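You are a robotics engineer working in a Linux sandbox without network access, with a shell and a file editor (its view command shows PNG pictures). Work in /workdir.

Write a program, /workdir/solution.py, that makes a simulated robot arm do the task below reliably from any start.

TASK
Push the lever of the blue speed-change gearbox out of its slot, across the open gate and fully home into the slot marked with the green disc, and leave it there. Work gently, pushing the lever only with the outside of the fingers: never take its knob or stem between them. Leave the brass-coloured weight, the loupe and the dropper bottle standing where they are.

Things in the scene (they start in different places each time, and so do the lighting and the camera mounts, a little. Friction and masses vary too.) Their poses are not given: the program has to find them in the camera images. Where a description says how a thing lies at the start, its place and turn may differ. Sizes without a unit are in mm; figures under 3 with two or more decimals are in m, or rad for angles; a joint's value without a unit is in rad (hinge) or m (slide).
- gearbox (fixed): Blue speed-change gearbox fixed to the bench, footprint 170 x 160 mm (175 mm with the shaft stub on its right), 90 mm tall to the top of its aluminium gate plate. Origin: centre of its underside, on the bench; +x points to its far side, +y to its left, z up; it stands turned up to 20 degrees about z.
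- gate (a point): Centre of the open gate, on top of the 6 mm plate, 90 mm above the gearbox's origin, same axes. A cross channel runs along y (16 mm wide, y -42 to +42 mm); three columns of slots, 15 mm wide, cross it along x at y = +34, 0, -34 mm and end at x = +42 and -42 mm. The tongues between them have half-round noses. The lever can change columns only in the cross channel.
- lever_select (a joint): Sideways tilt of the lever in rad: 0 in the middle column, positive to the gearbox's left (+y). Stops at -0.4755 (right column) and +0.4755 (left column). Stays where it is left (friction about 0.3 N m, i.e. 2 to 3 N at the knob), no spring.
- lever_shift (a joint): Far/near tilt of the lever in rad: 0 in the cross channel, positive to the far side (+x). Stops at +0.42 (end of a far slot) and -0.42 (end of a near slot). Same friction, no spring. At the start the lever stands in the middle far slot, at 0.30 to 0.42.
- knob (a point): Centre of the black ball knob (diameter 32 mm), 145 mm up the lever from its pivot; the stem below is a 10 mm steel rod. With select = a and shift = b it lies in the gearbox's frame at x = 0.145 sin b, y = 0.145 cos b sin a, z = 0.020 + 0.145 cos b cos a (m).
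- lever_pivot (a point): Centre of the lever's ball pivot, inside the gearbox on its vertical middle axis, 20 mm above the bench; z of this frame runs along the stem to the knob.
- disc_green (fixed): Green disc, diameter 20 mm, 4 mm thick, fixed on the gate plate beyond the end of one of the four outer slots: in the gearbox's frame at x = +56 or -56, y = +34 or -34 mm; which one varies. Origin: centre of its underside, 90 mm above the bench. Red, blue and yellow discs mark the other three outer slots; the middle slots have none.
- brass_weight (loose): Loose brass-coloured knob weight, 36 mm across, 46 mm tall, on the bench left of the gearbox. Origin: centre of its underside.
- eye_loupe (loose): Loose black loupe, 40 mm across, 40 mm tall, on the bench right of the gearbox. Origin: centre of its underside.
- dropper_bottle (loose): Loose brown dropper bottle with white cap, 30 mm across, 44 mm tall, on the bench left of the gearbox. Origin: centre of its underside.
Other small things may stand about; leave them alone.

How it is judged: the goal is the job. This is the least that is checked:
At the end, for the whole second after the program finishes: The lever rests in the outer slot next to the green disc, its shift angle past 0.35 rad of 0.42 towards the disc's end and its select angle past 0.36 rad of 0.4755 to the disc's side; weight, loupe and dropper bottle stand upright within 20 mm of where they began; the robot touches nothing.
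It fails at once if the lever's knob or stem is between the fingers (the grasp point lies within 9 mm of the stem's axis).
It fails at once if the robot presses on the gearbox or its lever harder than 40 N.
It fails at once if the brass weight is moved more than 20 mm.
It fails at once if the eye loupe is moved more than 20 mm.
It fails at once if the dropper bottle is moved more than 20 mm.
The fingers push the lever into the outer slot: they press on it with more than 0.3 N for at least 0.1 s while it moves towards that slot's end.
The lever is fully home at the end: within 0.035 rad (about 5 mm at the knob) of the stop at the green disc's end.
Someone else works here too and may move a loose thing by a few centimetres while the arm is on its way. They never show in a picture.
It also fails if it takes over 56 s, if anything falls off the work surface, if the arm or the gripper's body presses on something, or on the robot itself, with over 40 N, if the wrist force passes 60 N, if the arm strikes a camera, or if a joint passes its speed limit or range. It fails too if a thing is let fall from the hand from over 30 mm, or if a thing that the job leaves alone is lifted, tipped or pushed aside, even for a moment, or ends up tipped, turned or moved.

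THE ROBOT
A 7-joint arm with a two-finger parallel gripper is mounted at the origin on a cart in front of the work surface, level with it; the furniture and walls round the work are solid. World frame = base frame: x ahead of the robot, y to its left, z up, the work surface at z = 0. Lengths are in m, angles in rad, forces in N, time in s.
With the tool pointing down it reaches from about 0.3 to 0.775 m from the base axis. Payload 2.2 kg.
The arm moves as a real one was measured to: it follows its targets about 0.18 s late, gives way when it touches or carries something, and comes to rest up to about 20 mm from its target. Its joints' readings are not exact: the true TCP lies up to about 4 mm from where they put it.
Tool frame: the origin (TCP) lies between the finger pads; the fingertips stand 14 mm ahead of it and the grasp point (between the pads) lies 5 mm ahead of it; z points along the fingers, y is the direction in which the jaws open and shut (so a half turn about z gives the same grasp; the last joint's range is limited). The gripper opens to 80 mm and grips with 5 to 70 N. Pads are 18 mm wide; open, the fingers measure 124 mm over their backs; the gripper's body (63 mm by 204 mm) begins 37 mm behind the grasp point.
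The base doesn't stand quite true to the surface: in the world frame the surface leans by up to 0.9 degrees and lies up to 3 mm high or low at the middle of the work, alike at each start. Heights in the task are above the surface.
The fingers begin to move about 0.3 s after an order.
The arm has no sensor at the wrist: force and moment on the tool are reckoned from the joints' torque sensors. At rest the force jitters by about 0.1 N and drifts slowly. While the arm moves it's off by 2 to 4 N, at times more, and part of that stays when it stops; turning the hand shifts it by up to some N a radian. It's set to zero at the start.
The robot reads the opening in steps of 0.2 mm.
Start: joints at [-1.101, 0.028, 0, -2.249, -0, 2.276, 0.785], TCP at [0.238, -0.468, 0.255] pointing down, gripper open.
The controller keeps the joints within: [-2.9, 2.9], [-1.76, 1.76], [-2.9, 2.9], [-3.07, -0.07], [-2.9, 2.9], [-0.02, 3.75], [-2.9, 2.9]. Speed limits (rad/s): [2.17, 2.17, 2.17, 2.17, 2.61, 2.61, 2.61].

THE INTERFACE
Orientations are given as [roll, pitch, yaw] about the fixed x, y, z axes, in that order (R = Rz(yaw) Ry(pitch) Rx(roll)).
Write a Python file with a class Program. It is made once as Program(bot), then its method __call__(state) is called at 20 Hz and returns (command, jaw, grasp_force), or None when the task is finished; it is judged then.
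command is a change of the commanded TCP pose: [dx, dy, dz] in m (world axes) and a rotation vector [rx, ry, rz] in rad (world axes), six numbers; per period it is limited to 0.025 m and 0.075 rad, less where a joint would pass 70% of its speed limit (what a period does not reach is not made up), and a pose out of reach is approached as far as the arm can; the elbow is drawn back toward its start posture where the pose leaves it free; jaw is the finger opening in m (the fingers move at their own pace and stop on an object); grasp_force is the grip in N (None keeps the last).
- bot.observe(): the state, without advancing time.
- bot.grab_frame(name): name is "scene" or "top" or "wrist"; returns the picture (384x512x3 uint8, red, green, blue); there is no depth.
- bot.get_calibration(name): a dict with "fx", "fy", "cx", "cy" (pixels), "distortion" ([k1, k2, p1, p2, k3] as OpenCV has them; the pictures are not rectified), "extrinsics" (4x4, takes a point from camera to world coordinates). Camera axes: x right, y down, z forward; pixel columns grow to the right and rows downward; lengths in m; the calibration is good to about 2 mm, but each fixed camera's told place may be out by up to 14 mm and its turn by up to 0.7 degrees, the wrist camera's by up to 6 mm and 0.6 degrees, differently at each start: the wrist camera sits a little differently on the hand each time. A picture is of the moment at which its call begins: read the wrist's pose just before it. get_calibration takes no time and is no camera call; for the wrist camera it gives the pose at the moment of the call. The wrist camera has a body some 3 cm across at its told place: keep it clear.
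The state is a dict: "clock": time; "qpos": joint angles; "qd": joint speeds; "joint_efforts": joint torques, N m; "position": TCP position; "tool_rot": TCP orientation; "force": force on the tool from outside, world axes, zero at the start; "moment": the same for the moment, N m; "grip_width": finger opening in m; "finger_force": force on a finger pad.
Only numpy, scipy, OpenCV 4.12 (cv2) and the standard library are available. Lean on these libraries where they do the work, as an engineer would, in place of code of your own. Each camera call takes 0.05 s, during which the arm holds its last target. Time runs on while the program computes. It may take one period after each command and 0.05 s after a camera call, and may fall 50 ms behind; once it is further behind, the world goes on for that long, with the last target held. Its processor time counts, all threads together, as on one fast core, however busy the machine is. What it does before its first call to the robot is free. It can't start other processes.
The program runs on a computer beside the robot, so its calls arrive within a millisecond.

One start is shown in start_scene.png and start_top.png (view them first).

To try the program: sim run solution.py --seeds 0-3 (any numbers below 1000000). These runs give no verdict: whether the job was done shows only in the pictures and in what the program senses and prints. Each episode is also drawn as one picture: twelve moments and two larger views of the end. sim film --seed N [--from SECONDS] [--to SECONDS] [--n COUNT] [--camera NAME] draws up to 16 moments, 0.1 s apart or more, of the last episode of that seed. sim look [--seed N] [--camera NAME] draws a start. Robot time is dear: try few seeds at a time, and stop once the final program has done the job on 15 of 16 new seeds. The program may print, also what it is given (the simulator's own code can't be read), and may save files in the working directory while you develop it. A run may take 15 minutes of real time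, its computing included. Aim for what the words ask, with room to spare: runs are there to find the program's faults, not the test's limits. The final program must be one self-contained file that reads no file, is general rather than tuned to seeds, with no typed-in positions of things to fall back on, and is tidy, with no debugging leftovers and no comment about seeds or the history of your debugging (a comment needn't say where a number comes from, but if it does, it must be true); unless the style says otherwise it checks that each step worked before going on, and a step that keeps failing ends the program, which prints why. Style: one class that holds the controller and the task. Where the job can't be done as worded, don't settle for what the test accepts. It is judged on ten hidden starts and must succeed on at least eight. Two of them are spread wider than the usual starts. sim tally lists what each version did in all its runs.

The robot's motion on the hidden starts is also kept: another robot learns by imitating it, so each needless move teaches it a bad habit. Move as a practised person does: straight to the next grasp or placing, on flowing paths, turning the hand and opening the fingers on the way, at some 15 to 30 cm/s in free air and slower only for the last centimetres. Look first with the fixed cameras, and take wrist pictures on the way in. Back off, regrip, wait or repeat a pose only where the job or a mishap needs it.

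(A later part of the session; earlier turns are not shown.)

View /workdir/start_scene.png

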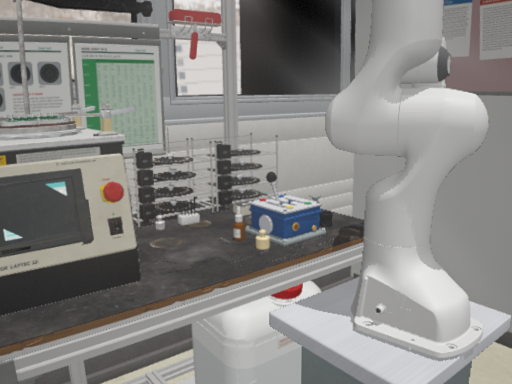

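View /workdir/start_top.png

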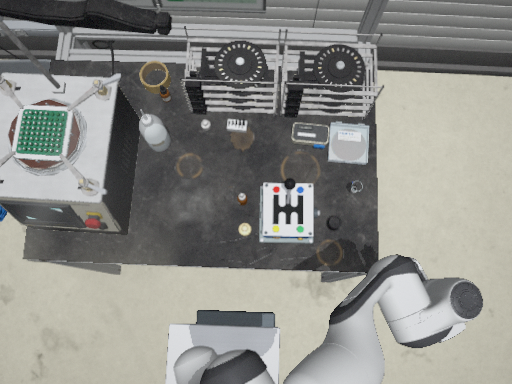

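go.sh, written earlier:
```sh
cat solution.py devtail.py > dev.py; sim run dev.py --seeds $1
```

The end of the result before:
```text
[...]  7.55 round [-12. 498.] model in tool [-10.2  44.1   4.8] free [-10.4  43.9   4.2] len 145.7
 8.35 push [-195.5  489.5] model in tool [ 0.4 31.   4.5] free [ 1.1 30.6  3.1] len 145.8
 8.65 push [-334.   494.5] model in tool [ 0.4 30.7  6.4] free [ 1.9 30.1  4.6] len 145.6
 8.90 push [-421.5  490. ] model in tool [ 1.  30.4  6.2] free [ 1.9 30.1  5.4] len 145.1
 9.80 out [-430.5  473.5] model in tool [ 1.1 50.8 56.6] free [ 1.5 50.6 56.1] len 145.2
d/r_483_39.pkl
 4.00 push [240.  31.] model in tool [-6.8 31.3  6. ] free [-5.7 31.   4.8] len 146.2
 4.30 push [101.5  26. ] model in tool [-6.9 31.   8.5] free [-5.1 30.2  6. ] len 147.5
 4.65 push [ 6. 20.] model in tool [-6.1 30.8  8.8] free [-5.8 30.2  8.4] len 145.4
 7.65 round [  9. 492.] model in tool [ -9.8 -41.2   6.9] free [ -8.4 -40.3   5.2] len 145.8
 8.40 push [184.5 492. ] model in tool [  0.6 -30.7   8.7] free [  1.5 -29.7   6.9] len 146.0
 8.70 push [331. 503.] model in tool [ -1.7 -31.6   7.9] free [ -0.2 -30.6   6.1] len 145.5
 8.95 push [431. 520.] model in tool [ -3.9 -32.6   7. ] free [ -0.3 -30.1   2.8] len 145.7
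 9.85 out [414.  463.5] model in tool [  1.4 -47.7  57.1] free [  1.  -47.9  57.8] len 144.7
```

```bash
cd /workdir; cat > t11.py <<'E'
import sys,pickle,numpy as np,solution as S
from kin import *
np.set_printoptions(precision=2,suppress=True,linewidth=200)
def build(files,lag,slide,lead=0.):
  X=[];Y=[];G=[]
  for n,f in enumerate(files):
    d=pickle.load(open(f,'rb'))['log'];t=np.array([l['st']['clock'] for l in d]);P=np.array([l['st']['position'] for l in d]);sl=np.zeros(7);H=S.Program.hand_rotation()
    t0=None
    for i,l in enumerate(d):
        if i==0: continue
        J=fk(l['st']['qpos'])[2];K=np.linalg.inv(S.JOINT_STIFFNESS+J.T@S.TOOL_STIFFNESS@J)
        if l['ph']=='push' and d[i-1]['ph']!='push': t0=t[i]
        if t[i]<2.3 or t[i]>t[-1]-.3 or('611_-24' in f and 4.9<t[i]<13): continue
        v=l['ref']-d[i-1]['ref'];u=v*[1,1,0];u=u/(np.linalg.norm(u)+1e-9);on=(l['ph']=='push' and t[i]>t0+.3 and np.linalg.norm(v)>2e-4)
        if l['ph']=='push' and not on: continue
        C=J[:3]@K
        X.append(np.c_[C*l['sl'],C@J[:3].T@u*on,C@J[:3].T@[0,0,1]*on,C[:,[1,3,5]],C[:,0]]);G.append((n,l['ph']))
        Y.append(l['target']-[np.interp(t[i]+lag,t,x) for x in P.T])
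  return np.array(X),np.array(Y),G
for lag in(.2,.225,.245,.27):
    X,Y,G=build(sys.argv[1:],lag,0);A=X.reshape(-1,X.shape[2])*1e3;y=Y.ravel()*1e3
    c0=np.r_[S.JOINT_FRICTION,2.5,np.zeros(5)];lam=np.diag([10]*7+[1]*6)
    c=c0+np.linalg.lstsq(np.vstack([A,lam]),np.r_[y-A@c0,c0*0])[0]
    print(lag,c,(A@c-y).reshape(-1,3).std(0),'now',(A@c0-y).reshape(-1,3).std(0),(A@c0-y).reshape(-1,3).mean(0))
E
python3 t11.py $(ls -tr d/r_* | tail -4)
```

```text
0.2 [ 0.12  1.76  0.58  1.77  1.69  0.73  0.58  2.22 -0.97 -1.11  0.94 -0.2   0.19] [3.09 2.54 2.77] now [4.17 2.59 3.3 ] [-1.01 -0.07 -3.4 ]
0.225 [-0.06  1.55  0.46  1.52  1.61  0.5   0.29  2.29 -0.99 -1.21  1.    0.03  0.01] [2.44 2.03 2.38] now [2.95 2.4  2.71] [-1.01  0.54 -3.56]
0.245 [-0.21  1.38  0.36  1.33  1.55  0.31  0.05  2.34 -1.   -1.3   1.05  0.21 -0.14] [2.1  1.95 2.24] now [2.2  2.71 2.5 ] [-1.    1.03 -3.69]
0.27 [-0.35  1.18  0.29  1.1   1.44  0.07 -0.24  2.39 -0.98 -1.41  1.11  0.48 -0.33] [2.13 2.32 2.3 ] now [2.02 3.46 2.65] [-1.03  1.62 -3.83]
```

```bash
cd /workdir; python3 - <<'E'
s=open('solution.py').read()
def rep(a,b):
    global s
    assert s.count(a)==1,a
    s=s.replace(a,b)
def block(a,b,new):
    global s
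    i=s.index(a);j=s.index(b,i);s=s[:i]+new+s[j:]
rep('[0.2, 1.1, 0.5, 1.3, 0.6, 0.7, 0.4]','[0.0, 1.3, 0.4, 1.35, 1.2, 0.5, 0.2]')
rep('CONTACT_Z = 0.005 ','CONTACT_Z = 0.0045 ')
rep('LEVER_FORCE, PUSH_FORCE_LIMIT, BUMP_FORCE_LIMIT = 2.5, 16.0, 28.0','LEVER_FORCE, KNOB_LIFT = 2.4, 1.0  # what the knob puts on the fingers, against the push and upward\nPUSH_FORCE_LIMIT, BUMP_FORCE_LIMIT = 16.0, 28.0')
rep('''            yield from self.approach()
''','''            yield from self.approach()
            yield from self.check_lever()
''')
block('        end = self.beside_knob(self.lever, side, GAP)\n        path = self.curve(self.point, self.point + 0.024','    def come_down','''        # The loop is laid out round the knob as the hand sees it, and tips upright with the hand.
        knob = self.knob_centre(self.lever)
        start = self.lean(self.hand).inv().apply(self.point - knob)
        end = self.beside_knob(self.lever, side, GAP) - knob
        path = self.curve(start, start + 0.032 * self.side + 0.008 * side,
                          end + 0.018 * self.side + 0.022 * side, end)
        turn = Slerp([0, 1], Rotation.concatenate([self.hand, self.hand_rotation()]))
        for done, offset in self.sweep(path, ROUND_SPEED, TOUCH_SPEED):
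            hand = turn(self.ease(done))
            yield self.servo(knob + self.lean(hand).apply(offset), hand)
        self.side = side

''')
rep('''    def beside_knob(''','''    def lean(self, hand):
        return hand * self.hand_rotation().inv()

    def beside_knob(''')
rep('(hand * self.hand_rotation().inv()).apply(offset)','self.lean(hand).apply(offset)')
block('        start, step = self.lever.copy()','    def withdraw','''        start, step = np.clip(self.lever, -STOPS, STOPS), direction * np.eye(2)[axis] / LEVER_LENGTH
        stroke = max(abs(goal - start[axis]) * LEVER_LENGTH, 0.001)
        overtravel = OVERTRAVEL if goal else -COAST
        # Raising the lever, the fingers climb a little as the knob rolls, so as not to rub it down.
        climb = 0.0 if goal else 0.5 * KNOB_RADIUS / LEVER_LENGTH
        load = -LEVER_FORCE * self.side - [0.0, 0.0, KNOB_LIFT]

        def point_at(travel):
            moved = max(travel, 0.0)
            rise = climb * (min(moved, stroke) - stroke / 2)
            return self.beside_knob(start + step * moved, self.side, moved - travel, self.hand, rise)

        travels = np.linspace(-0.04, stroke + 0.02, 40)
        along = [-self.side @ point_at(travel) for travel in travels]
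        travel = np.interp(-self.side @ self.point, along, travels)
        off_line = self.point - point_at(travel)
        reached, slack, speed = travels[0], 0.0, TOUCH_SPEED
        free_force, clock = self.state["force"], self.state["clock"] - 0.05
        last_look, deadline = clock, clock + 4.0
        while clock < deadline:
            before = reached
            reached = np.interp(-self.side @ self.to_box(self.state["position"]), along, travels)
            if self.knob_in_view() and 0.3 < reached / stroke < 0.8 and clock > last_look + 0.25:
                last_look = clock
                if self.read_lever():
                    seen = direction * (self.lever[axis] - start[axis]) * LEVER_LENGTH
                    slack = np.clip(reached - seen, -0.008, 0.008)
            end = stroke + slack + overtravel
            arrived = reached > end - abs(overtravel)
            stalled = travel > end - 0.001 and reached - before < 0.0002
            if arrived or stalled or np.linalg.norm(self.state["force"] - free_force) > PUSH_FORCE_LIMIT:
                break
            elapsed, clock = self.state["clock"] - clock, self.state["clock"]
            speed = min(speed + 0.1 * elapsed, PUSH_SPEED, 0.01 + 4.0 * max(end - travel, 0.0))
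            travel = min(travel + speed * elapsed, end)
            off_line *= 0.7
            yield self.servo(point_at(travel) + off_line, self.hand, load * self.ease(travel / GAP))
        self.lever = np.clip(start + step * max(reached - slack, 0.0), -STOPS, STOPS)

''')
open('solution.py','w').write(s)
E
OMP_NUM_THREADS=1 python3 -c "
from fake import *
scan([{}])" && sh go.sh 16;  sh go.sh 2; sh go.sh 26; python3 show.py l d/$(ls -t d | grep r_61 | head -1) | awk '$1>2.8'; python3 t10.py $(ls -tr d/r_* | tail -3)
```

```text
{}
    {'app': 5.2, 'round': 5.3, 'push': 3.4, 'out': 5.4} T 9.8 F 9.0 ext 0.686 Fround 6.9 [   9.2    0.   -11.3 -475.5  420.  -475.5]
    {'app': 5.4, 'round': 7.4, 'push': 4.1, 'out': 8.8} T 10.2 F 7.9 ext 0.786 Fround 6.6 [  16.2    0.     1.2  468.5 -420.   475.5]
    {'app': 5.1, 'round': 5.0, 'push': 3.9, 'out': 4.4} T 10.0 F 7.1 ext 0.642 Fround 6.3 [   2.5    0.   -20.4 -475.5 -419.9 -471.3]
seed 16: ran (19.25 s)
  peaks (forces smoothed over 0.04 s; joint_speed as a share of its limit): {'wrist_N': 12.47, 'joint_speed': 0.57}
  printed:
    push 0 -1.0 t 3.30-4.75 [0.334 0.005] -> [0.01  0.005] dF max 6.2
    push 1 1.0 t 5.60-7.00 [0.011 0.006] -> [0.011 0.476] dF max 15.2
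    push 0 1.0 t 11.50-12.45 [-0.243 -0.058] -> [-0.013 -0.058] dF max 5.0
    push 1 1.0 t 13.30-14.85 [-0.014 -0.037] -> [-0.014  0.476] dF max 4.7
    push 0 -1.0 t 15.75-17.00 [0.005 0.483] -> [-0.42   0.476] dF max 6.1
    The lever is home: shift -0.421, select 0.477 rad.
    d/r_610_-24.pkl
    rough [ 0.604 -0.032  0.     0.     0.    -0.105] box [ 0.611  -0.0241 -0.001  -0.0034  0.0098 -0.1268] mount [0.0027 0.     0.0037] ('blue', 'yellow', 'green', 'red') cpu [0.025, 0.039, 0.05]
seed 16 drawn, picture: /workdir/pics/film_11_16.png
1 run
seed 2: ran (11.65 s, 0.05 s of it while the program computed)
  peaks (forces smoothed over 0.04 s; joint_speed as a share of its limit): {'wrist_N': 6.76, 'joint_speed': 0.55}
  printed:
    push 0 -1.0 t 3.25-4.70 [0.331 0.   ] -> [0.013 0.   ] dF max 8.5
    push 1 -1.0 t 5.60-7.15 [0.011 0.008] -> [ 0.011 -0.47 ] dF max 5.1
    push 0 1.0 t 8.05-9.35 [ 0.033 -0.48 ] -> [ 0.42  -0.476] dF max 5.7
    The lever is home: shift 0.436, select -0.483 rad.
    d/r_592_-35.pkl
    rough [ 0.604 -0.029  0.     0.     0.    -0.262] box [ 0.5925 -0.0356 -0.0033 -0.0069  0.0063 -0.2984] mount [ 0.0043 -0.0017  0.    ] ('yellow', 'green', 'red', 'blue') cpu [0.026, 0.033, 0.04]
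seed 2 drawn, picture: /workdir/pics/film_12_2.png
1 run
seed 26: ran (10.6 s)
  peaks (forces smoothed over 0.04 s; joint_speed as a share of its limit): {'wrist_N': 4.8, 'joint_speed': 0.36}
  printed:
    push 0 -1.0 t 2.50-3.80 [0.331 0.029] -> [0.013 0.029] dF max 6.2
    push 1 1.0 t 4.70-6.10 [0.014 0.012] -> [0.014 0.476] dF max 4.7
    push 0 -1.0 t 7.00-8.35 [-0.012  0.524] -> [-0.42   0.476] dF max 6.7
    The lever is home: shift -0.424, select 0.475 rad.
    d/r_468_-235.pkl
    rough [ 0.454 -0.224  0.     0.     0.     0.157] box [ 4.686e-01 -2.353e-01 -2.000e-04 -4.900e-03  5.400e-03  1.064e-01] mount [0.004  0.     0.0023] ('red', 'blue', 'green', 'yellow') cpu [0.026, 0.028, 0.039]
seed 26 drawn, picture: /workdir/pics/film_13_26.png
1 run
2.90 approach ref [ 91.7 -16.1 185.7] pos [ 71.8 -52.8 207.9] err [-10.4 -11.3   4.9] trim [ 3.1 -3.8  3.7] F [-1.   0.9 -2.1]
3.00 approach ref [ 92.6  -8.6 179.4] pos [ 81.3 -37.9 198.2] err [-5.4 -7.   2.4] trim [ 3.6 -3.5  4.1] F [-1.  -0.1  0.2]
3.10 approach ref [ 92.5  -2.8 174.5] pos [ 88.4 -23.9 188. ] err [-3.2 -7.2  2.9] trim [ 3.5 -3.6  4.9] F [-0.  -0.3  0.6]
3.20 approach ref [ 92.3   0.  172.1] pos [ 92.4 -12.6 179.1] err [-0.  -4.3  0.4] trim [ 3.4 -3.7  5.5] F [-1.3 -1.8  0. ]
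3.35 push ref [ 87.9   0.3 174.4] pos [ 94.8  -4.3 171.5] err [ 2.1 -2.9 -1.7] trim [ 2.7 -3.7  6.7] F [-1.4 -0.6 -0.5]
3.45 push ref [ 82.7   0.5 174.2] pos [ 94.7  -2.5 170.8] err [ 3.6 -2.1 -3. ] trim [ 2.2 -3.4  7.2] F [-1.3 -0.9 -0.6]
3.55 push ref [ 76.5   0.5 172.4] pos [ 92.4  -2.8 173.3] err [ 5.1 -3.1 -1.5] trim [ 1.8 -3.   7.4] F [-0.6 -0.3 -1.7]
3.65 push ref [ 69.9   0.6 173.3] pos [ 87.7  -3.3 175.6] err [ 5.8 -4.2  1.5] trim [ 1.3 -2.3  7.4] F [ 0.3 -0.  -1.1]
3.75 push ref [ 63.    0.6 175.8] pos [ 81.5  -3.1 176. ] err [ 5.8 -4.2  3.7] trim [ 1.  -1.6  6.9] F [ 1.2 -1.5  0.2]
3.85 push ref [ 56.    0.6 177.9] pos [ 73.4  -1.9 174.5] err [ 4.6 -3.   0.6] trim [ 0.9 -1.   6.4] F [ 0.8 -2.5  4.1]
3.95 push ref [ 49.    0.6 179.6] pos [ 68.1  -1.5 176.9] err [ 6.2 -2.8  0.6] trim [ 0.6 -0.6  6. ] F [ 2.8 -2.6  1.7]
4.05 push ref [ 41.9   0.6 180.9] pos [ 62.1  -1.6 179.1] err [ 7.1 -3.1  0.8] trim [ 0.1 -0.1  5.5] F [ 2.5 -1.3  0.9]
4.20 push ref [ 32.2   0.7 182.2] pos [ 51.9  -2.2 183.1] err [ 7.3 -3.2  1.7] trim [-0.8  0.7  4.8] F [ 2.1 -3.   1. ]
4.30 push ref [ 28.4   0.7 182.5] pos [ 45.   -2.2 184.8] err [ 7.6 -3.4  2.5] trim [-1.4  1.2  4.2] F [ 1.7 -2.3  1.8]
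4.45 push ref [ 24.6   0.7 182.7] pos [ 35.   -2.2 187.1] err [ 4.8 -3.3  4.1] trim [-2.1  2.1  3. ] F [ 1.5 -3.5  2.4]
4.55 push ref [ 23.5   0.7 182.7] pos [ 29.8  -2.2 187.9] err [ 2.4 -3.1  4.9] trim [-2.3  2.7  2.1] F [ 1.4 -4.1  2.7]
4.65 push ref [ 23.5   0.7 182.7] pos [ 26.1  -2.1 188.4] err [ 1.1 -2.9  5.4] trim [-2.3  3.2  1. ] F [ 0.6 -4.5  4. ]
4.80 round ref [ 24.4   0.4 183.1] pos [ 23.8  -0.9 187.4] err [-0.5 -2.6  5.8] trim [-2.1  4.  -0.7] F [ 0.9 -4.9  4.6]
4.90 round ref [ 29.4  -1.9 184.9] pos [ 23.6  -0.8 187.5] err [-0.9 -2.4  5.8] trim [-2.   4.5 -1.9] F [ 1.  -4.8  4.6]
5.00 round ref [ 35.5 -10.  185.2] pos [ 24.   -0.8 187.6] err [-1.8 -1.4  5. ] trim [-1.8  5.  -3. ] F [-0.9 -5.   2.4]
5.10 round ref [ 34.3 -22.3 180.3] pos [ 25.8  -0.6 185.7] err [-4.9  2.6  1. ] trim [-1.7  5.2 -3.8] F [-2.3 -2.   1.8]
5.20 round ref [ 27.3 -31.8 174.6] pos [ 28.6  -2.6 181.5] err [-6.  10.5 -2.5] trim [-1.   4.8 -3.3] F [-1.7  2.6  4.5]
5.30 round ref [ 17.6 -37.  171. ] pos [ 30.1  -9.5 178. ] err [-1.3 15.  -0.8] trim [ 0.1  3.4 -2.3] F [0.8 2.3 6.7]
5.40 round ref [  8.7 -36.8 169.7] pos [ 27.8 -20.5 176.5] err [ 3.8 12.2  3. ] trim [ 0.6  1.8 -2.1] F [3.3 1.8 2.7]
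5.50 round ref [  3.  -33.2 169.5] pos [ 20.7 -31.3 175. ] err [5.6 5.2 4.4] trim [ 0.9  0.8 -2.5] F [2.4 0.5 0.9]
5.60 push ref [  1.5 -29.4 169.5] pos [ 18.5 -33.4 174.2] err [11.4  1.4  4.5] trim [ 0.1  0.2 -3.3] F [10.1  0.8  3.1]
5.70 push ref [  1.5 -24.1 169.5] pos [ 18.3 -32.8 174.1] err [15.8 -2.1  4.5] trim [-2.3 -0.1 -4.2] F [ 9.7 -1.1  3.7]
5.80 push ref [  1.5 -17.9 169.3] pos [ 17.9 -31.8 174.1] err [15.9 -5.4  4.5] trim [-5.4  0.3 -5.1] F [ 8.2 -2.6  5.4]
5.90 push ref [  1.5 -10.9 168.9] pos [ 16.8 -29.4 174.2] err [14.5 -8.2  4.6] trim [-8.5  1.1 -6. ] F [ 6.4 -3.2  7.5]
6.00 push ref [  1.5  -4.  168. ] pos [ 12.3 -22.7 173.2] err [10.  -7.5  3.8] trim [-10.9   1.9  -6.8] F [ 2.4 -3.4  5.7]
6.10 push ref [  1.5   3.  166.9] pos [  4.9 -12.5 167.9] err [ 3.  -3.4 -0.8] trim [-11.9   1.9  -6.9] F [ 1.1 -2.7  2.9]
6.20 push ref [  1.5   9.8 165.4] pos [ -1.8  -2.6 161.7] err [-3.4  0.4 -6.1] trim [-11.6   1.   -5.8] F [-2.2 -3.   1.9]
6.30 push ref [  1.5  16.5 163.6] pos [ -4.2   4.8 158.4] err [-5.6  1.2 -8.2] trim [-10.7  -0.1  -4.1] F [-2.9 -2.8  1.5]
6.40 push ref [  1.5  23.2 161.4] pos [ -5.2  10.6 156.3] err [-6.8  0.3 -8.7] trim [-9.5 -1.1 -2.1] F [-4.3 -2.4  0.6]
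6.50 push ref [  1.5  29.8 159. ] pos [ -6.   16.5 154.4] err [-7.7 -0.4 -8.7] trim [-8.1 -1.9 -0.1] F [-3.5 -1.5 -0.2]
6.60 push ref [  1.5  35.6 156.4] pos [ -5.6  22.8 153.4] err [-7.3 -0.8 -7.5] trim [-6.7 -2.6  1.7] F [-4.2 -1.  -0.3]
6.70 push ref [  1.5  39.3 154.7] pos [ -4.2  29.2 152.9] err [-5.9 -1.1 -5.4] trim [-5.5 -3.2  3.2] F [-3.  -1.8 -1.1]
6.80 push ref [  1.5  41.7 153.5] pos [ -2.7  35.1 152.4] err [-4.3 -0.8 -3.6] trim [-4.7 -3.8  4.3] F [-3.3 -2.  -0.2]
6.90 push ref [  1.5  43.2 152.7] pos [ -1.6  39.6 151.5] err [-3.1  0.1 -2.9] trim [-4.  -4.2  5.1] F [-3.7 -1.8  0.2]
7.00 round ref [  1.8  42.6 152.5] pos [ -0.8  42.3 150.6] err [-2.3  0.6 -2.7] trim [-3.6 -4.6  5.8] F [-3.3 -1.9  0.8]
7.10 round ref [  4.1  37.4 152.5] pos [ -0.2  43.6 149.9] err [-1.7  0.4 -2.7] trim [-3.2 -4.9  6.5] F [-3.4 -1.6  0.4]
7.20 round ref [ 12.1  31.6 152.6] pos [  0.9  41.6 150.3] err [-1.2  0.1 -2.1] trim [-3.  -4.7  7. ] F [-3.4 -0.6 -0.2]
7.30 round ref [ 24.8  32.6 152.8] pos [  2.4  36.7 151.9] err [-2.8  0.9 -0.6] trim [-2.9 -4.1  7.2] F [-3.  -0.1 -1.5]
7.40 round ref [ 35.9  39.3 153. ] pos [  6.9  31.5 154.5] err [-7.7  1.   1.9] trim [-2.7 -3.5  6.9] F [-4.9 -0.5 -1.6]
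7.50 round ref [ 43.3  48.6 153.2] pos [ 15.9  29.7 157.1] err [-11.6  -2.8   4.3] trim [-2.2 -3.3  6.1] F [-5.1  0.  -0.3]
7.60 round ref [ 45.   58.  153.4] pos [ 26.5  32.6 157.9] err [-12.   -7.2   4.8] trim [-1.2 -2.8  5.1] F [-4.7 -2.6  1. ]
7.70 round ref [ 41.9  64.4 153.4] pos [ 36.2  39.7 156.3] err [-9.  -9.9  3. ] trim [-0.2 -2.   4.4] F [-4.3 -2.3  0.4]
7.80 round ref [ 39.8  66.4 153.4] pos [ 41.7  49.9 153.1] err [-3.9 -9.2 -0.3] trim [ 0.6 -1.3  4.3] F [-1.8 -2.3  0.2]
8.00 out ref [ 43.2  66.4 153.7] pos [ 40.2  68.1 150.2] err [-1.3  0.7 -1.7] trim [ 1.2 -1.3  4.8] F [-1.5 -1.7  0.2]
8.10 out ref [ 50.1  66.4 157.1] pos [ 40.3  70.1 151.1] err [-1.5  3.  -1.1] trim [ 1.5 -1.8  5.1] F [-1.9 -1.3 -0.8]
8.20 out ref [ 55.5  66.4 168.1] pos [ 42.6  68.9 152.8] err [-2.5  2.2 -0.5] trim [ 1.5 -2.2  5.1] F [-3.5 -0.7 -0.8]
8.30 out ref [ 57.3  66.4 181.6] pos [ 48.1  67.4 156.3] err [-3.7  1.1 -2.2] trim [ 1.4 -2.4  4.7] F [-2.9  0.7 -1.1]
8.40 out ref [ 57.7  66.4 193. ] pos [ 53.3  66.4 164.1] err [-2.9  0.2 -6.5] trim [ 1.4 -2.4  4.3] F [-4.1 -0.2 -2. ]
8.50 out ref [ 57.8  66.4 202. ] pos [ 57.6  66.4 175.5] err [-0.  -0.  -8.4] trim [ 1.4 -2.3  4.2] F [-4.3  0.6 -2. ]
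8.60 out ref [ 57.8  66.4 208.5] pos [ 60.1  66.6 187.8] err [ 2.2 -0.1 -7. ] trim [ 1.  -2.3  4.2] F [-4.1  0.7 -1.2]
8.70 out ref [ 57.8  66.4 212.6] pos [ 60.9  66.5 199. ] err [ 3.  -0.2 -4.4] trim [ 0.4 -2.3  4.1] F [-4.9  0.3 -0.9]
8.80 out ref [ 57.3  65.7 214.1] pos [ 60.5  66.3 207.6] err [ 2.6 -0.3 -1.8] trim [-0.2 -2.2  3.8] F [-3.1  0.7 -0.5]
8.90 out ref [ 54.8  62.2 217.7] pos [ 59.9  66.2 213. ] err [ 2.  -0.4  0.1] trim [-0.6 -2.2  3.4] F [-2.7  0.3 -0.3]
9.00 out ref [ 50.2  55.9 224.3] pos [ 59.3  65.7 215.3] err [2.4 0.3 0.6] trim [-1.  -2.   3.1] F [-2.1  0.7 -0.4]
9.10 out ref [ 43.6  46.9 233.7] pos [ 56.1  63.1 216. ] err [ 2.3  1.8 -2.9] trim [-1.  -1.9  2.9] F [-1.3  1.4 -1. ]
9.20 out ref [ 36.6  37.4 243.5] pos [ 52.3  58.1 219.1] err [ 3.7  3.5 -6.9] trim [-0.9 -1.7  3.2] F [-1.5  1.5 -0.4]
9.30 out ref [ 30.7  29.4 251.9] pos [ 48.4  50.1 226.2] err [ 6.6  4.5 -9.6] trim [-1.1 -1.4  3.7] F [-1.   1.7  0.3]
9.40 out ref [ 25.9  22.8 258.8] pos [ 43.2  39.8 236.8] err [ 8.   3.3 -8.6] trim [-1.7 -1.1  4.3] F [-2.2  0.4 -0.7]
9.50 out ref [ 22.2  17.7 264.1] pos [ 36.9  29.4 248.4] err [ 7.2  0.7 -5. ] trim [-2.4 -0.4  4.4] F [-3.2  0.3 -0.7]
9.60 out ref [ 19.5  14.1 267.8] pos [ 30.2  21.6 258.5] err [ 5.  -0.6 -1.4] trim [-2.8  0.5  4. ] F [-3.5 -0.7 -0.3]
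9.70 out ref [ 18.1  12.1 269.9] pos [ 24.   17.2 265.5] err [2.5 0.  0.5] trim [-2.9  1.1  3.3] F [-4.2  0.  -0.3]
9.85 out ref [ 16.9  11.8 270. ] pos [ 19.4  14.8 268.7] err [-0.8  1.9  0.4] trim [-2.5  1.1  2.6] F [-3.2 -0.2  0.6]
9.95 out ref [ 11.4  10.8 269.9] pos [ 17.2  14.2 268.8] err [-2.3  2.1 -0.2] trim [-2.   0.8  2.5] F [-2.7 -0.1  1.3]
10.05 out ref [  1.4   9.1 269.2] pos [ 15.6  13.6 267.7] err [-1.5  1.9 -1.6] trim [-1.3  0.4  2.7] F [-2.5  0.1  1.5]
10.15 out ref [-11.3   6.9 267.5] pos [ 12.9  12.5 266.4] err [ 2.7  1.6 -3.1] trim [-0.7  0.1  3.2] F [-1.7  0.6  1.2]
10.25 out ref [-23.8   4.7 264.5] pos [  6.9  10.9 265.3] err [ 7.8  1.4 -3.5] trim [-0.6 -0.   4. ] F [-1.7 -0.1 -0.2]
10.35 out ref [-35.8   2.6 260.2] pos [ -2.6   9.  264.6] err [11.2  1.3 -2.2] trim [-1.  -0.2  4.8] F [-1.4  0.4 -0.6]
10.45 out ref [-47.3   0.6 254.5] pos [-14.5   7.  263.9] err [11.8  1.4  0.2] trim [-1.7 -0.4  5.3] F [-1.1  1.2 -0.3]
10.55 out ref [-57.9  -1.3 247.2] pos [-27.7   4.9 262. ] err [10.6  1.6  2.9] trim [-2.3 -0.6  5.4] F [-2.   1.3 -1.1]
10.65 out ref [-67.2  -3.  238.3] pos [-41.1   2.8 258. ] err [8.5 1.7 4.8] trim [-2.7 -0.8  5.3] F [-0.9 -0.1  1.7]
10.75 out ref [-75.   -4.5 228. ] pos [-53.6   0.6 251.3] err [6.3 1.7 5.9] trim [-2.7 -1.   5.1] F [-1.2 -0.2  1.2]
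10.85 out ref [-80.9  -5.8 216.5] pos [-64.7  -1.4 242.5] err [4.3 1.5 6.2] trim [-2.4 -1.2  5.1] F [-2.7  0.9  2.7]
10.95 out ref [-84.9  -6.8 204.2] pos [-73.8  -3.2 232. ] err [2.6 1.3 6.2] trim [-2.  -1.4  5.2] F [-3.8  1.3  2.6]
11.05 out ref [-86.5  -7.5 191.4] pos [-81.1  -4.7 220.4] err [0.9 1.2 6.3] trim [-1.5 -1.6  5.5] F [-3.9  1.   1.4]
11.15 out ref [-85.4  -8.  179.3] pos [-86.4  -5.9 208.4] err [-0.9  1.2  6.7] trim [-1.  -1.7  5.7] F [-2.2  0.1  0.3]
11.25 out ref [-81.8  -8.2 170.3] pos [-88.9  -6.7 196. ] err [-2.3  1.2  7.1] trim [-0.4 -1.9  6. ] F [-2.3  0.1  0.8]
11.35 out ref [-76.3  -8.2 165.6] pos [-88.7  -7.3 184.1] err [-3.8  1.2  6.7] trim [ 0.1 -2.1  6.1] F [-2.3  0.7  0.8]
11.45 out ref [-73.2  -8.2 165. ] pos [-86.2  -7.7 174.1] err [-5.3  1.1  5. ] trim [ 0.6 -2.2  6.1] F [-3.1  1.   0. ]
11.55 push ref [-68.4  -8.2 164.5] pos [-80.9  -7.9 167.4] err [-5.6  0.9  2.1] trim [ 1.  -2.3  6.1] F [-3.7  0.5  0.9]
11.65 push ref [-62.8  -8.3 165. ] pos [-74.9  -8.1 164.2] err [-2.6  0.4 -0.6] trim [ 1.3 -2.4  6.2] F [-4.1  0.4 -0.6]
11.75 push ref [-56.1  -8.3 166.6] pos [-68.8  -8.2 163.6] err [-1.5  0.2 -0.9] trim [ 1.  -2.4  6.4] F [-4.2  0.1 -0.7]
11.85 push ref [-49.2  -8.4 168. ] pos [-63.   -8.3 164.6] err [-1.5  0.2 -0.7] trim [ 0.6 -2.3  6.5] F [-7.2 -0.6  1.7]
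11.95 push ref [-42.4  -8.4 169.1] pos [-58.1  -8.4 166.3] err [-3.4  0.3 -0.6] trim [ 0.3 -2.3  6.4] F [-6.4  0.6 -1.8]
12.10 push ref [-34.8  -8.5 169.9] pos [-49.4  -8.2 168.4] err [-5.1  0.4 -0.2] trim [ 0.4 -2.2  6.2] F [-7.6  0.8  1.4]
12.20 push ref [-32.2  -8.5 170.1] pos [-43.3  -8.2 169.7] err [-4.7  0.4  0.3] trim [ 0.6 -2.2  6.1] F [-7.7  1.8  1.9]
12.30 push ref [-30.5  -8.5 170.2] pos [-37.6  -8.3 170.7] err [-3.5  0.3  0.8] trim [ 0.8 -2.2  5.9] F [-8.   1.2  2.3]
12.40 push ref [-30.   -8.5 170.2] pos [-32.8  -8.3 171.3] err [-1.   0.1  1.2] trim [ 0.8 -2.2  5.6] F [-8.   1.   2.8]
12.55 round ref [-33.2  -9.5 170.2] pos [-28.3  -5.7 172.8] err [ 1.5 -0.1  1.5] trim [ 0.3 -2.2  5.2] F [-7.4  1.2  3.5]
12.65 round ref [-39.6 -13.9 170.2] pos [-28.   -6.  172.7] err [2.6 0.2 1.5] trim [-0.1 -2.1  4.9] F [-6.3  2.3  2.6]
12.75 round ref [-40.7 -25.5 170. ] pos [-31.   -7.8 171.4] err [3.4 0.6 0.6] trim [-0.2 -2.   4.8] F [-2.4  0.9  1. ]
12.85 round ref [-33.2 -36.  169.8] pos [-36.2 -12.8 169.7] err [ 4.4  2.  -0.8] trim [-0.2 -1.6  4.9] F [-2.   1.7  0. ]
12.95 round ref [-22.6 -42.5 169.6] pos [-38.  -21.7 169.1] err [ 1.9  5.5 -1.1] trim [-0.6 -1.   5.2] F [-2.7  2.3  0.2]
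13.05 round ref [-12.5 -43.9 169.4] pos [-34.8 -32.5 169.6] err [-3.2  5.2 -0.2] trim [-1.2 -0.6  5.3] F [-3.7  1.4 -1.1]
13.15 round ref [ -5.3 -41.  169.4] pos [-28.2 -41.4 170.9] err [-7.5  2.4  1.3] trim [-1.1 -0.4  5.2] F [-3.3 -0.3  0.3]
13.25 round ref [ -2.  -37.9 169.4] pos [-19.5 -45.6 171.7] err [-8.9 -1.2  2.2] trim [-0.6 -0.1  4.8] F [-2.9 -1.1  1. ]
13.35 push ref [ -2.  -33.1 169.4] pos [-10.9 -45.  171.1] err [-7.  -4.1  1.7] trim [0.  0.3 4.4] F [-2.9 -0.3  1. ]
13.45 push ref [ -2.  -27.4 169.5] pos [ -4.5 -42.5 169.4] err [-3.  -5.2 -0. ] trim [0.5 0.9 4.3] F [-1.3 -0.3  2.2]
13.55 push ref [ -2.  -20.6 169.4] pos [ -1.  -37.8 167.4] err [ 0.3 -5.8 -2.1] trim [0.5 1.5 4.6] F [-1.2 -2.   2.4]
13.65 push ref [ -2.  -13.6 169.1] pos [  0.1 -30.2 166.1] err [ 1.6 -4.3 -3.4] trim [0.1 1.7 5.2] F [-0.7 -2.7  1.3]
13.75 push ref [ -2.   -6.7 168.4] pos [  0.4 -21.3 166.4] err [ 2.2 -2.4 -3. ] trim [-0.4  1.3  5.9] F [-2.4 -4.5  1.8]
13.85 push ref [ -2.    0.3 167.4] pos [  0.3 -13.9 166.9] err [ 2.2 -1.9 -2.1] trim [-1.   0.8  6.4] F [-3.8 -3.9  1.5]
13.95 push ref [ -2.    7.1 166. ] pos [  0.1  -7.5 166.9] err [ 1.8 -2.4 -1.3] trim [-1.4  0.4  6.8] F [-2.9 -4.4  2.1]
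14.05 push ref [ -2.   13.9 164.3] pos [ -0.4  -1.5 166.9] err [ 1.3 -3.3 -0.2] trim [-1.8  0.1  7. ] F [-1.9 -5.2  0.7]
14.15 push ref [ -2.   20.6 162.3] pos [ -1.    4.6 166.4] err [ 0.6 -4.   0.7] trim [-2.1 -0.   7.1] F [-0.9 -4.3  1.1]
14.25 push ref [ -2.   27.2 159.9] pos [ -1.3  10.9 165.6] err [ 0.3 -4.4  1.7] trim [-2.3 -0.   7.1] F [-1.  -3.8  1.3]
14.35 push ref [ -2.   33.6 157.3] pos [ -1.4  17.6 164.4] err [ 0.1 -4.4  2.6] trim [-2.4  0.   6.8] F [-1.4 -3.2  0.9]
14.45 push ref [ -2.   38.1 155.3] pos [ -1.7  24.6 162.7] err [-0.1 -3.9  3.2] trim [-2.5 -0.   6.5] F [-2.2 -3.4  0.7]
14.55 push ref [ -2.   40.9 153.9] pos [ -2.1  31.4 160.4] err [-0.4 -3.2  3.5] trim [-2.5 -0.1  6.2] F [-2.7 -2.5  0.8]
14.65 push ref [ -2.   42.7 153. ] pos [ -2.7  37.  157.6] err [-0.9 -1.6  2.6] trim [-2.4 -0.3  5.8] F [-3.8 -2.2  1.7]
14.75 push ref [ -2.   43.6 152.5] pos [ -3.2  40.7 155.1] err [-1.2 -0.5  1.4] trim [-2.2 -0.5  5.7] F [-3.8 -2.   2. ]
14.85 round ref [ -1.7  42.6 152.5] pos [ -3.5  42.6 153.3] err [-1.5 -0.2  0.4] trim [-2.  -0.6  5.7] F [-3.7 -2.4  2.8]
14.95 round ref [  0.6  37.4 152.5] pos [ -3.3  43.  152.6] err [-1.4 -0.5  0.1] trim [-1.7 -0.7  5.7] F [-3.9 -2.4  3. ]
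15.05 round ref [  8.5  31.6 152.6] pos [ -3.   42.5 152.6] err [-1.5  0.9  0.2] trim [-1.5 -0.5  5.7] F [-3.6 -0.2  1.2]
15.15 round ref [ 21.2  32.6 152.8] pos [ -1.4  40.3 152.7] err [-2.6  4.6  0.2] trim [-1.3 -0.5  5.6] F [-4.8  0.4  0.8]
15.25 round ref [ 32.3  39.3 153. ] pos [  3.9  36.1 153.4] err [-6.6  5.5  0.8] trim [-1.3 -0.8  5.5] F [-4.8  0.9 -0.4]
15.35 round ref [ 39.8  48.6 153.2] pos [ 13.2  33.3 154.7] err [-10.3   0.7   1.9] trim [-1.1 -1.3  5.2] F [-4.2 -0.5 -0.7]
15.45 round ref [ 41.5  57.9 153.4] pos [ 24.   35.  155.4] err [-10.7  -4.9   2.3] trim [-0.4 -1.4  4.7] F [-5.  -1.5 -0.8]
15.55 round ref [ 38.3  64.4 153.4] pos [ 33.7  40.7 154.8] err [-7.8 -9.   1.5] trim [ 0.4 -0.9  4.3] F [-3.8 -2.1 -0.3]
15.65 round ref [ 36.3  66.4 153.4] pos [ 39.   49.9 152.8] err [-3.  -9.2 -0.6] trim [ 1.  -0.1  4.3] F [-1.8 -1.4  1.9]
15.80 push ref [ 31.5  66.4 153.4] pos [ 35.6  64.1 151.9] err [-0.3 -2.4 -1.7] trim [1.8 0.3 4.8] F [-3.3 -0.4  0.6]
15.90 push ref [ 25.8  66.3 153.3] pos [ 34.8  68.9 152.7] err [ 1.   2.2 -0.8] trim [ 1.9 -0.   5. ] F [-3.4 -0.5  0.7]
16.00 push ref [ 19.   66.2 153. ] pos [ 32.9  69.1 153.1] err [ 3.1  2.3 -0.4] trim [ 1.9 -0.5  5.1] F [-2.9 -1.6  0.5]
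16.10 push ref [ 12.1  65.9 152.4] pos [ 28.6  68.3 152.6] err [ 4.5  1.4 -0.7] trim [ 1.8 -0.9  5.2] F [-0.1  1.   2.4]
16.20 push ref [  5.1  65.4 151.5] pos [ 24.3  68.3 153.1] err [7.  1.3 0.1] trim [ 1.4 -1.3  5.3] F [1.2 2.1 2.3]
16.30 push ref [ -1.7  64.7 150.2] pos [ 18.4  68.3 153.3] err [8.1 1.6 1. ] trim [ 0.7 -1.6  5.2] F [1.4 2.1 1.8]
16.45 push ref [-11.9  63.5 147.8] pos [  6.9  68.  153.1] err [7.5 1.9 2.3] trim [-0.2 -2.3  4.8] F [1.5 2.7 1.3]
16.55 push ref [-18.5  62.5 145.9] pos [ -0.7  66.6 152. ] err [6.6 1.4 2.7] trim [-0.7 -2.6  4.5] F [1.1 1.9 1.4]
16.65 push ref [-23.8  61.6 144.1] pos [ -8.3  65.1 150. ] err [5.5 1.  2.5] trim [-1.  -2.8  4.2] F [0.6 1.1 1.8]
16.80 push ref [-28.8  60.6 142.2] pos [-19.5  63.2 146.7] err [3.  0.6 1.9] trim [-0.9 -2.9  3.9] F [-0.7  0.2  3.5]
16.90 push ref [-30.4  60.3 141.6] pos [-25.1  62.1 144.8] err [1.4 0.6 1.5] trim [-0.7 -3.   3.8] F [-0.9 -0.5  4. ]
17.05 out ref [-29.8  60.2 141.4] pos [-31.1  61.  142.6] err [-0.9  0.5  0.9] trim [-0.2 -3.1  3.7] F [-0.7  0.   3.2]
17.15 out ref [-24.4  60.2 142.5] pos [-31.3  60.9 142.7] err [-0.4  0.7  1.4] trim [ 0.1 -3.2  3.5] F [1.2 0.8 1.2]
17.25 out ref [-17.4  60.2 149.6] pos [-29.8  61.1 143.1] err [-0.7  0.9  1.7] trim [-0.  -3.4  3.1] F [-3.4 -0.1  1.2]
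17.35 out ref [-14.1  60.2 163. ] pos [-26.7  60.4 142.8] err [-3.8  0.6 -0.6] trim [-0.2 -3.4  2.9] F [-5.5  0.4  0.5]
17.45 out ref [-13.2  60.2 175.6] pos [-21.8  59.5 146. ] err [-5.3 -0.  -6.1] trim [-0.  -3.3  2.7] F [-4.2 -0.  -0.8]
17.55 out ref [-13.   60.2 185.7] pos [-16.7  59.1 155.2] err [ -3.   -0.7 -10.5] trim [ 0.3 -3.2  2.9] F [-3.6 -0.2 -0.2]
17.65 out ref [-13.   60.2 193.5] pos [-12.5  59.4 167.4] err [  0.5  -0.9 -10.3] trim [ 0.3 -3.   3.5] F [-2.3 -0.4 -1.2]
17.75 out ref [-13.   60.2 198.8] pos [-10.4  59.8 180.2] err [ 2.5 -0.7 -7.2] trim [-0.2 -2.8  3.8] F [-2.3  0.1 -1.3]
17.85 out ref [-13.   60.2 201.3] pos [-10.1  59.8 191.2] err [ 2.7 -0.7 -3.6] trim [-0.7 -2.7  3.7] F [-3.  -0.2 -1.4]
d/r_610_-24.pkl
 3.30 approach [334.    4.5] model in tool [-11.   49.9  -0.7] free [-10.7  50.   -1. ] len 145.1
 4.15 push [241.5   3. ] model in tool [-3.1 30.4  8.4] free [-1.8 30.   6.9] len 146.5
 4.45 push [104.5   1.5] model in tool [-3.  30.4 10.5] free [-2.8 29.8 10.1] len 145.6
 4.80 push [10.5  6. ] model in tool [-2.3 30.2 10.5] free [-2.3 29.6 10.7] len 145.0
 9.85 out [-243.   -58.5] model in tool [ 24.1  55.5 107.7] free [ 24.1  55.6 108.3] len 144.4
 12.10 push [-163.  -60.] model in tool [  0.1 -29.    4.6] free [ -2.7 -31.    8.1] len 141.1
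 12.50 push [-14. -37.] model in tool [ -0.5 -28.7   7.6] free [ -2.  -30.    9.3] len 143.1
 15.75 round [  4.5 482.5] model in tool [-12.9  36.6   3.4] free [-14.1  36.9   4.3] len 144.7
 16.45 push [-129.5  489.5] model in tool [ 0.2 29.6  6.1] free [-0.5 29.7  7.6] len 144.0
 16.75 push [-295.5  498.5] model in tool [-2.3 30.2  6.9] free [-2.  29.6  7.5] len 144.2
 17.05 push [-423.5  496. ] model in tool [-2.2 30.1  6.8] free [-2.1 29.6  7.5] len 144.2
 17.95 out [-421.5  477. ] model in tool [-1.6 48.9 58.1] free [-2.6 49.2 59.9] len 144.1
d/r_592_-35.pkl
 3.25 approach [330.5   0. ] model in tool [-12.2  51.7   0.4] free [-11.1  51.3  -1.5] len 146.7
 4.10 push [238.  -3.] model in tool [-3.2 30.7  7.8] free [-2.5 30.4  6. ] len 146.7
 4.40 push [106.    1.5] model in tool [-4.8 30.8 11.3] free [-2.7 29.9  8.4] len 148.0
 4.75 push [9.5 7.5] model in tool [-2.9 30.7  9.7] free [-2.3 29.9  9.4] len 145.6
 5.60 round [11.   7.5] model in tool [44.3  9.4  0.3] free [44.   9.4  0.9] len 144.4
 6.35 push [  18.5 -151. ] model in tool [24.5  0.5  1.7] free [24.3  0.4  2.4] len 144.2
 6.65 push [  27.5 -271. ] model in tool [23.9  0.2  4.7] free [24.5  0.2  4.4] len 145.5
 7.20 push [  27.5 -475.5] model in tool [23.7 -2.3  5.1] free [24.6 -2.5  4.9] len 145.6
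 8.05 round [  32.5 -480. ] model in tool [ 15.4 -43.9   5.1] free [ 15.2 -43.9   5.4] len 144.6
 8.75 push [ 157.  -478.5] model in tool [ -0.8 -30.1   6.4] free [ -1.5 -30.4   6.5] len 144.6
 9.05 push [ 303.  -475.5] model in tool [ -1.2 -30.    6.8] free [ -1.8 -30.2   6.9] len 144.8
 9.40 push [ 435.5 -464.5] model in tool [ -2.9 -30.7   3. ] free [ -2.9 -30.4   3.3] len 144.6
 10.30 out [ 435.5 -483. ] model in tool [  2.4 -48.6  60.2] free [  3.6 -47.3  58. ] len 146.8
d/r_468_-235.pkl
 2.50 approach [331.  29.] model in tool [-15.8  52.3   3.7] free [-15.3  52.2   3.4] len 145.4
 3.35 push [226.  11.] model in tool [ 0.  29.5  7.6] free [-2.4 29.8 10.8] len 141.9
 3.65 push [87.5 11. ] model in tool [-0.3 29.5  9.3] free [-1.8 29.7 11.7] len 142.6
 3.85 push [14. 12.] model in tool [ 0.4 30.2  9.1] free [ 0.2 29.8 10. ] len 144.1
 7.00 round [-12. 524.] model in tool [-14.9  46.8   5.9] free [-14.2  46.2   5. ] len 145.4
 7.75 push [-144.5  488. ] model in tool [-0.8 30.6  6.3] free [-0.3 30.   6.2] len 144.8
 8.05 push [-297.  483.] model in tool [-0.9 30.6  5.7] free [-0.4 30.   6. ] len 144.4
 8.40 push [-423.  480.] model in tool [-0.3 30.5  5.4] free [-0.2 30.2  6.3] len 144.1
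 9.30 out [-424.5  475. ] model in tool [-2.1 49.6 57.3] free [-2.6 49.8 58. ] len 144.7
```

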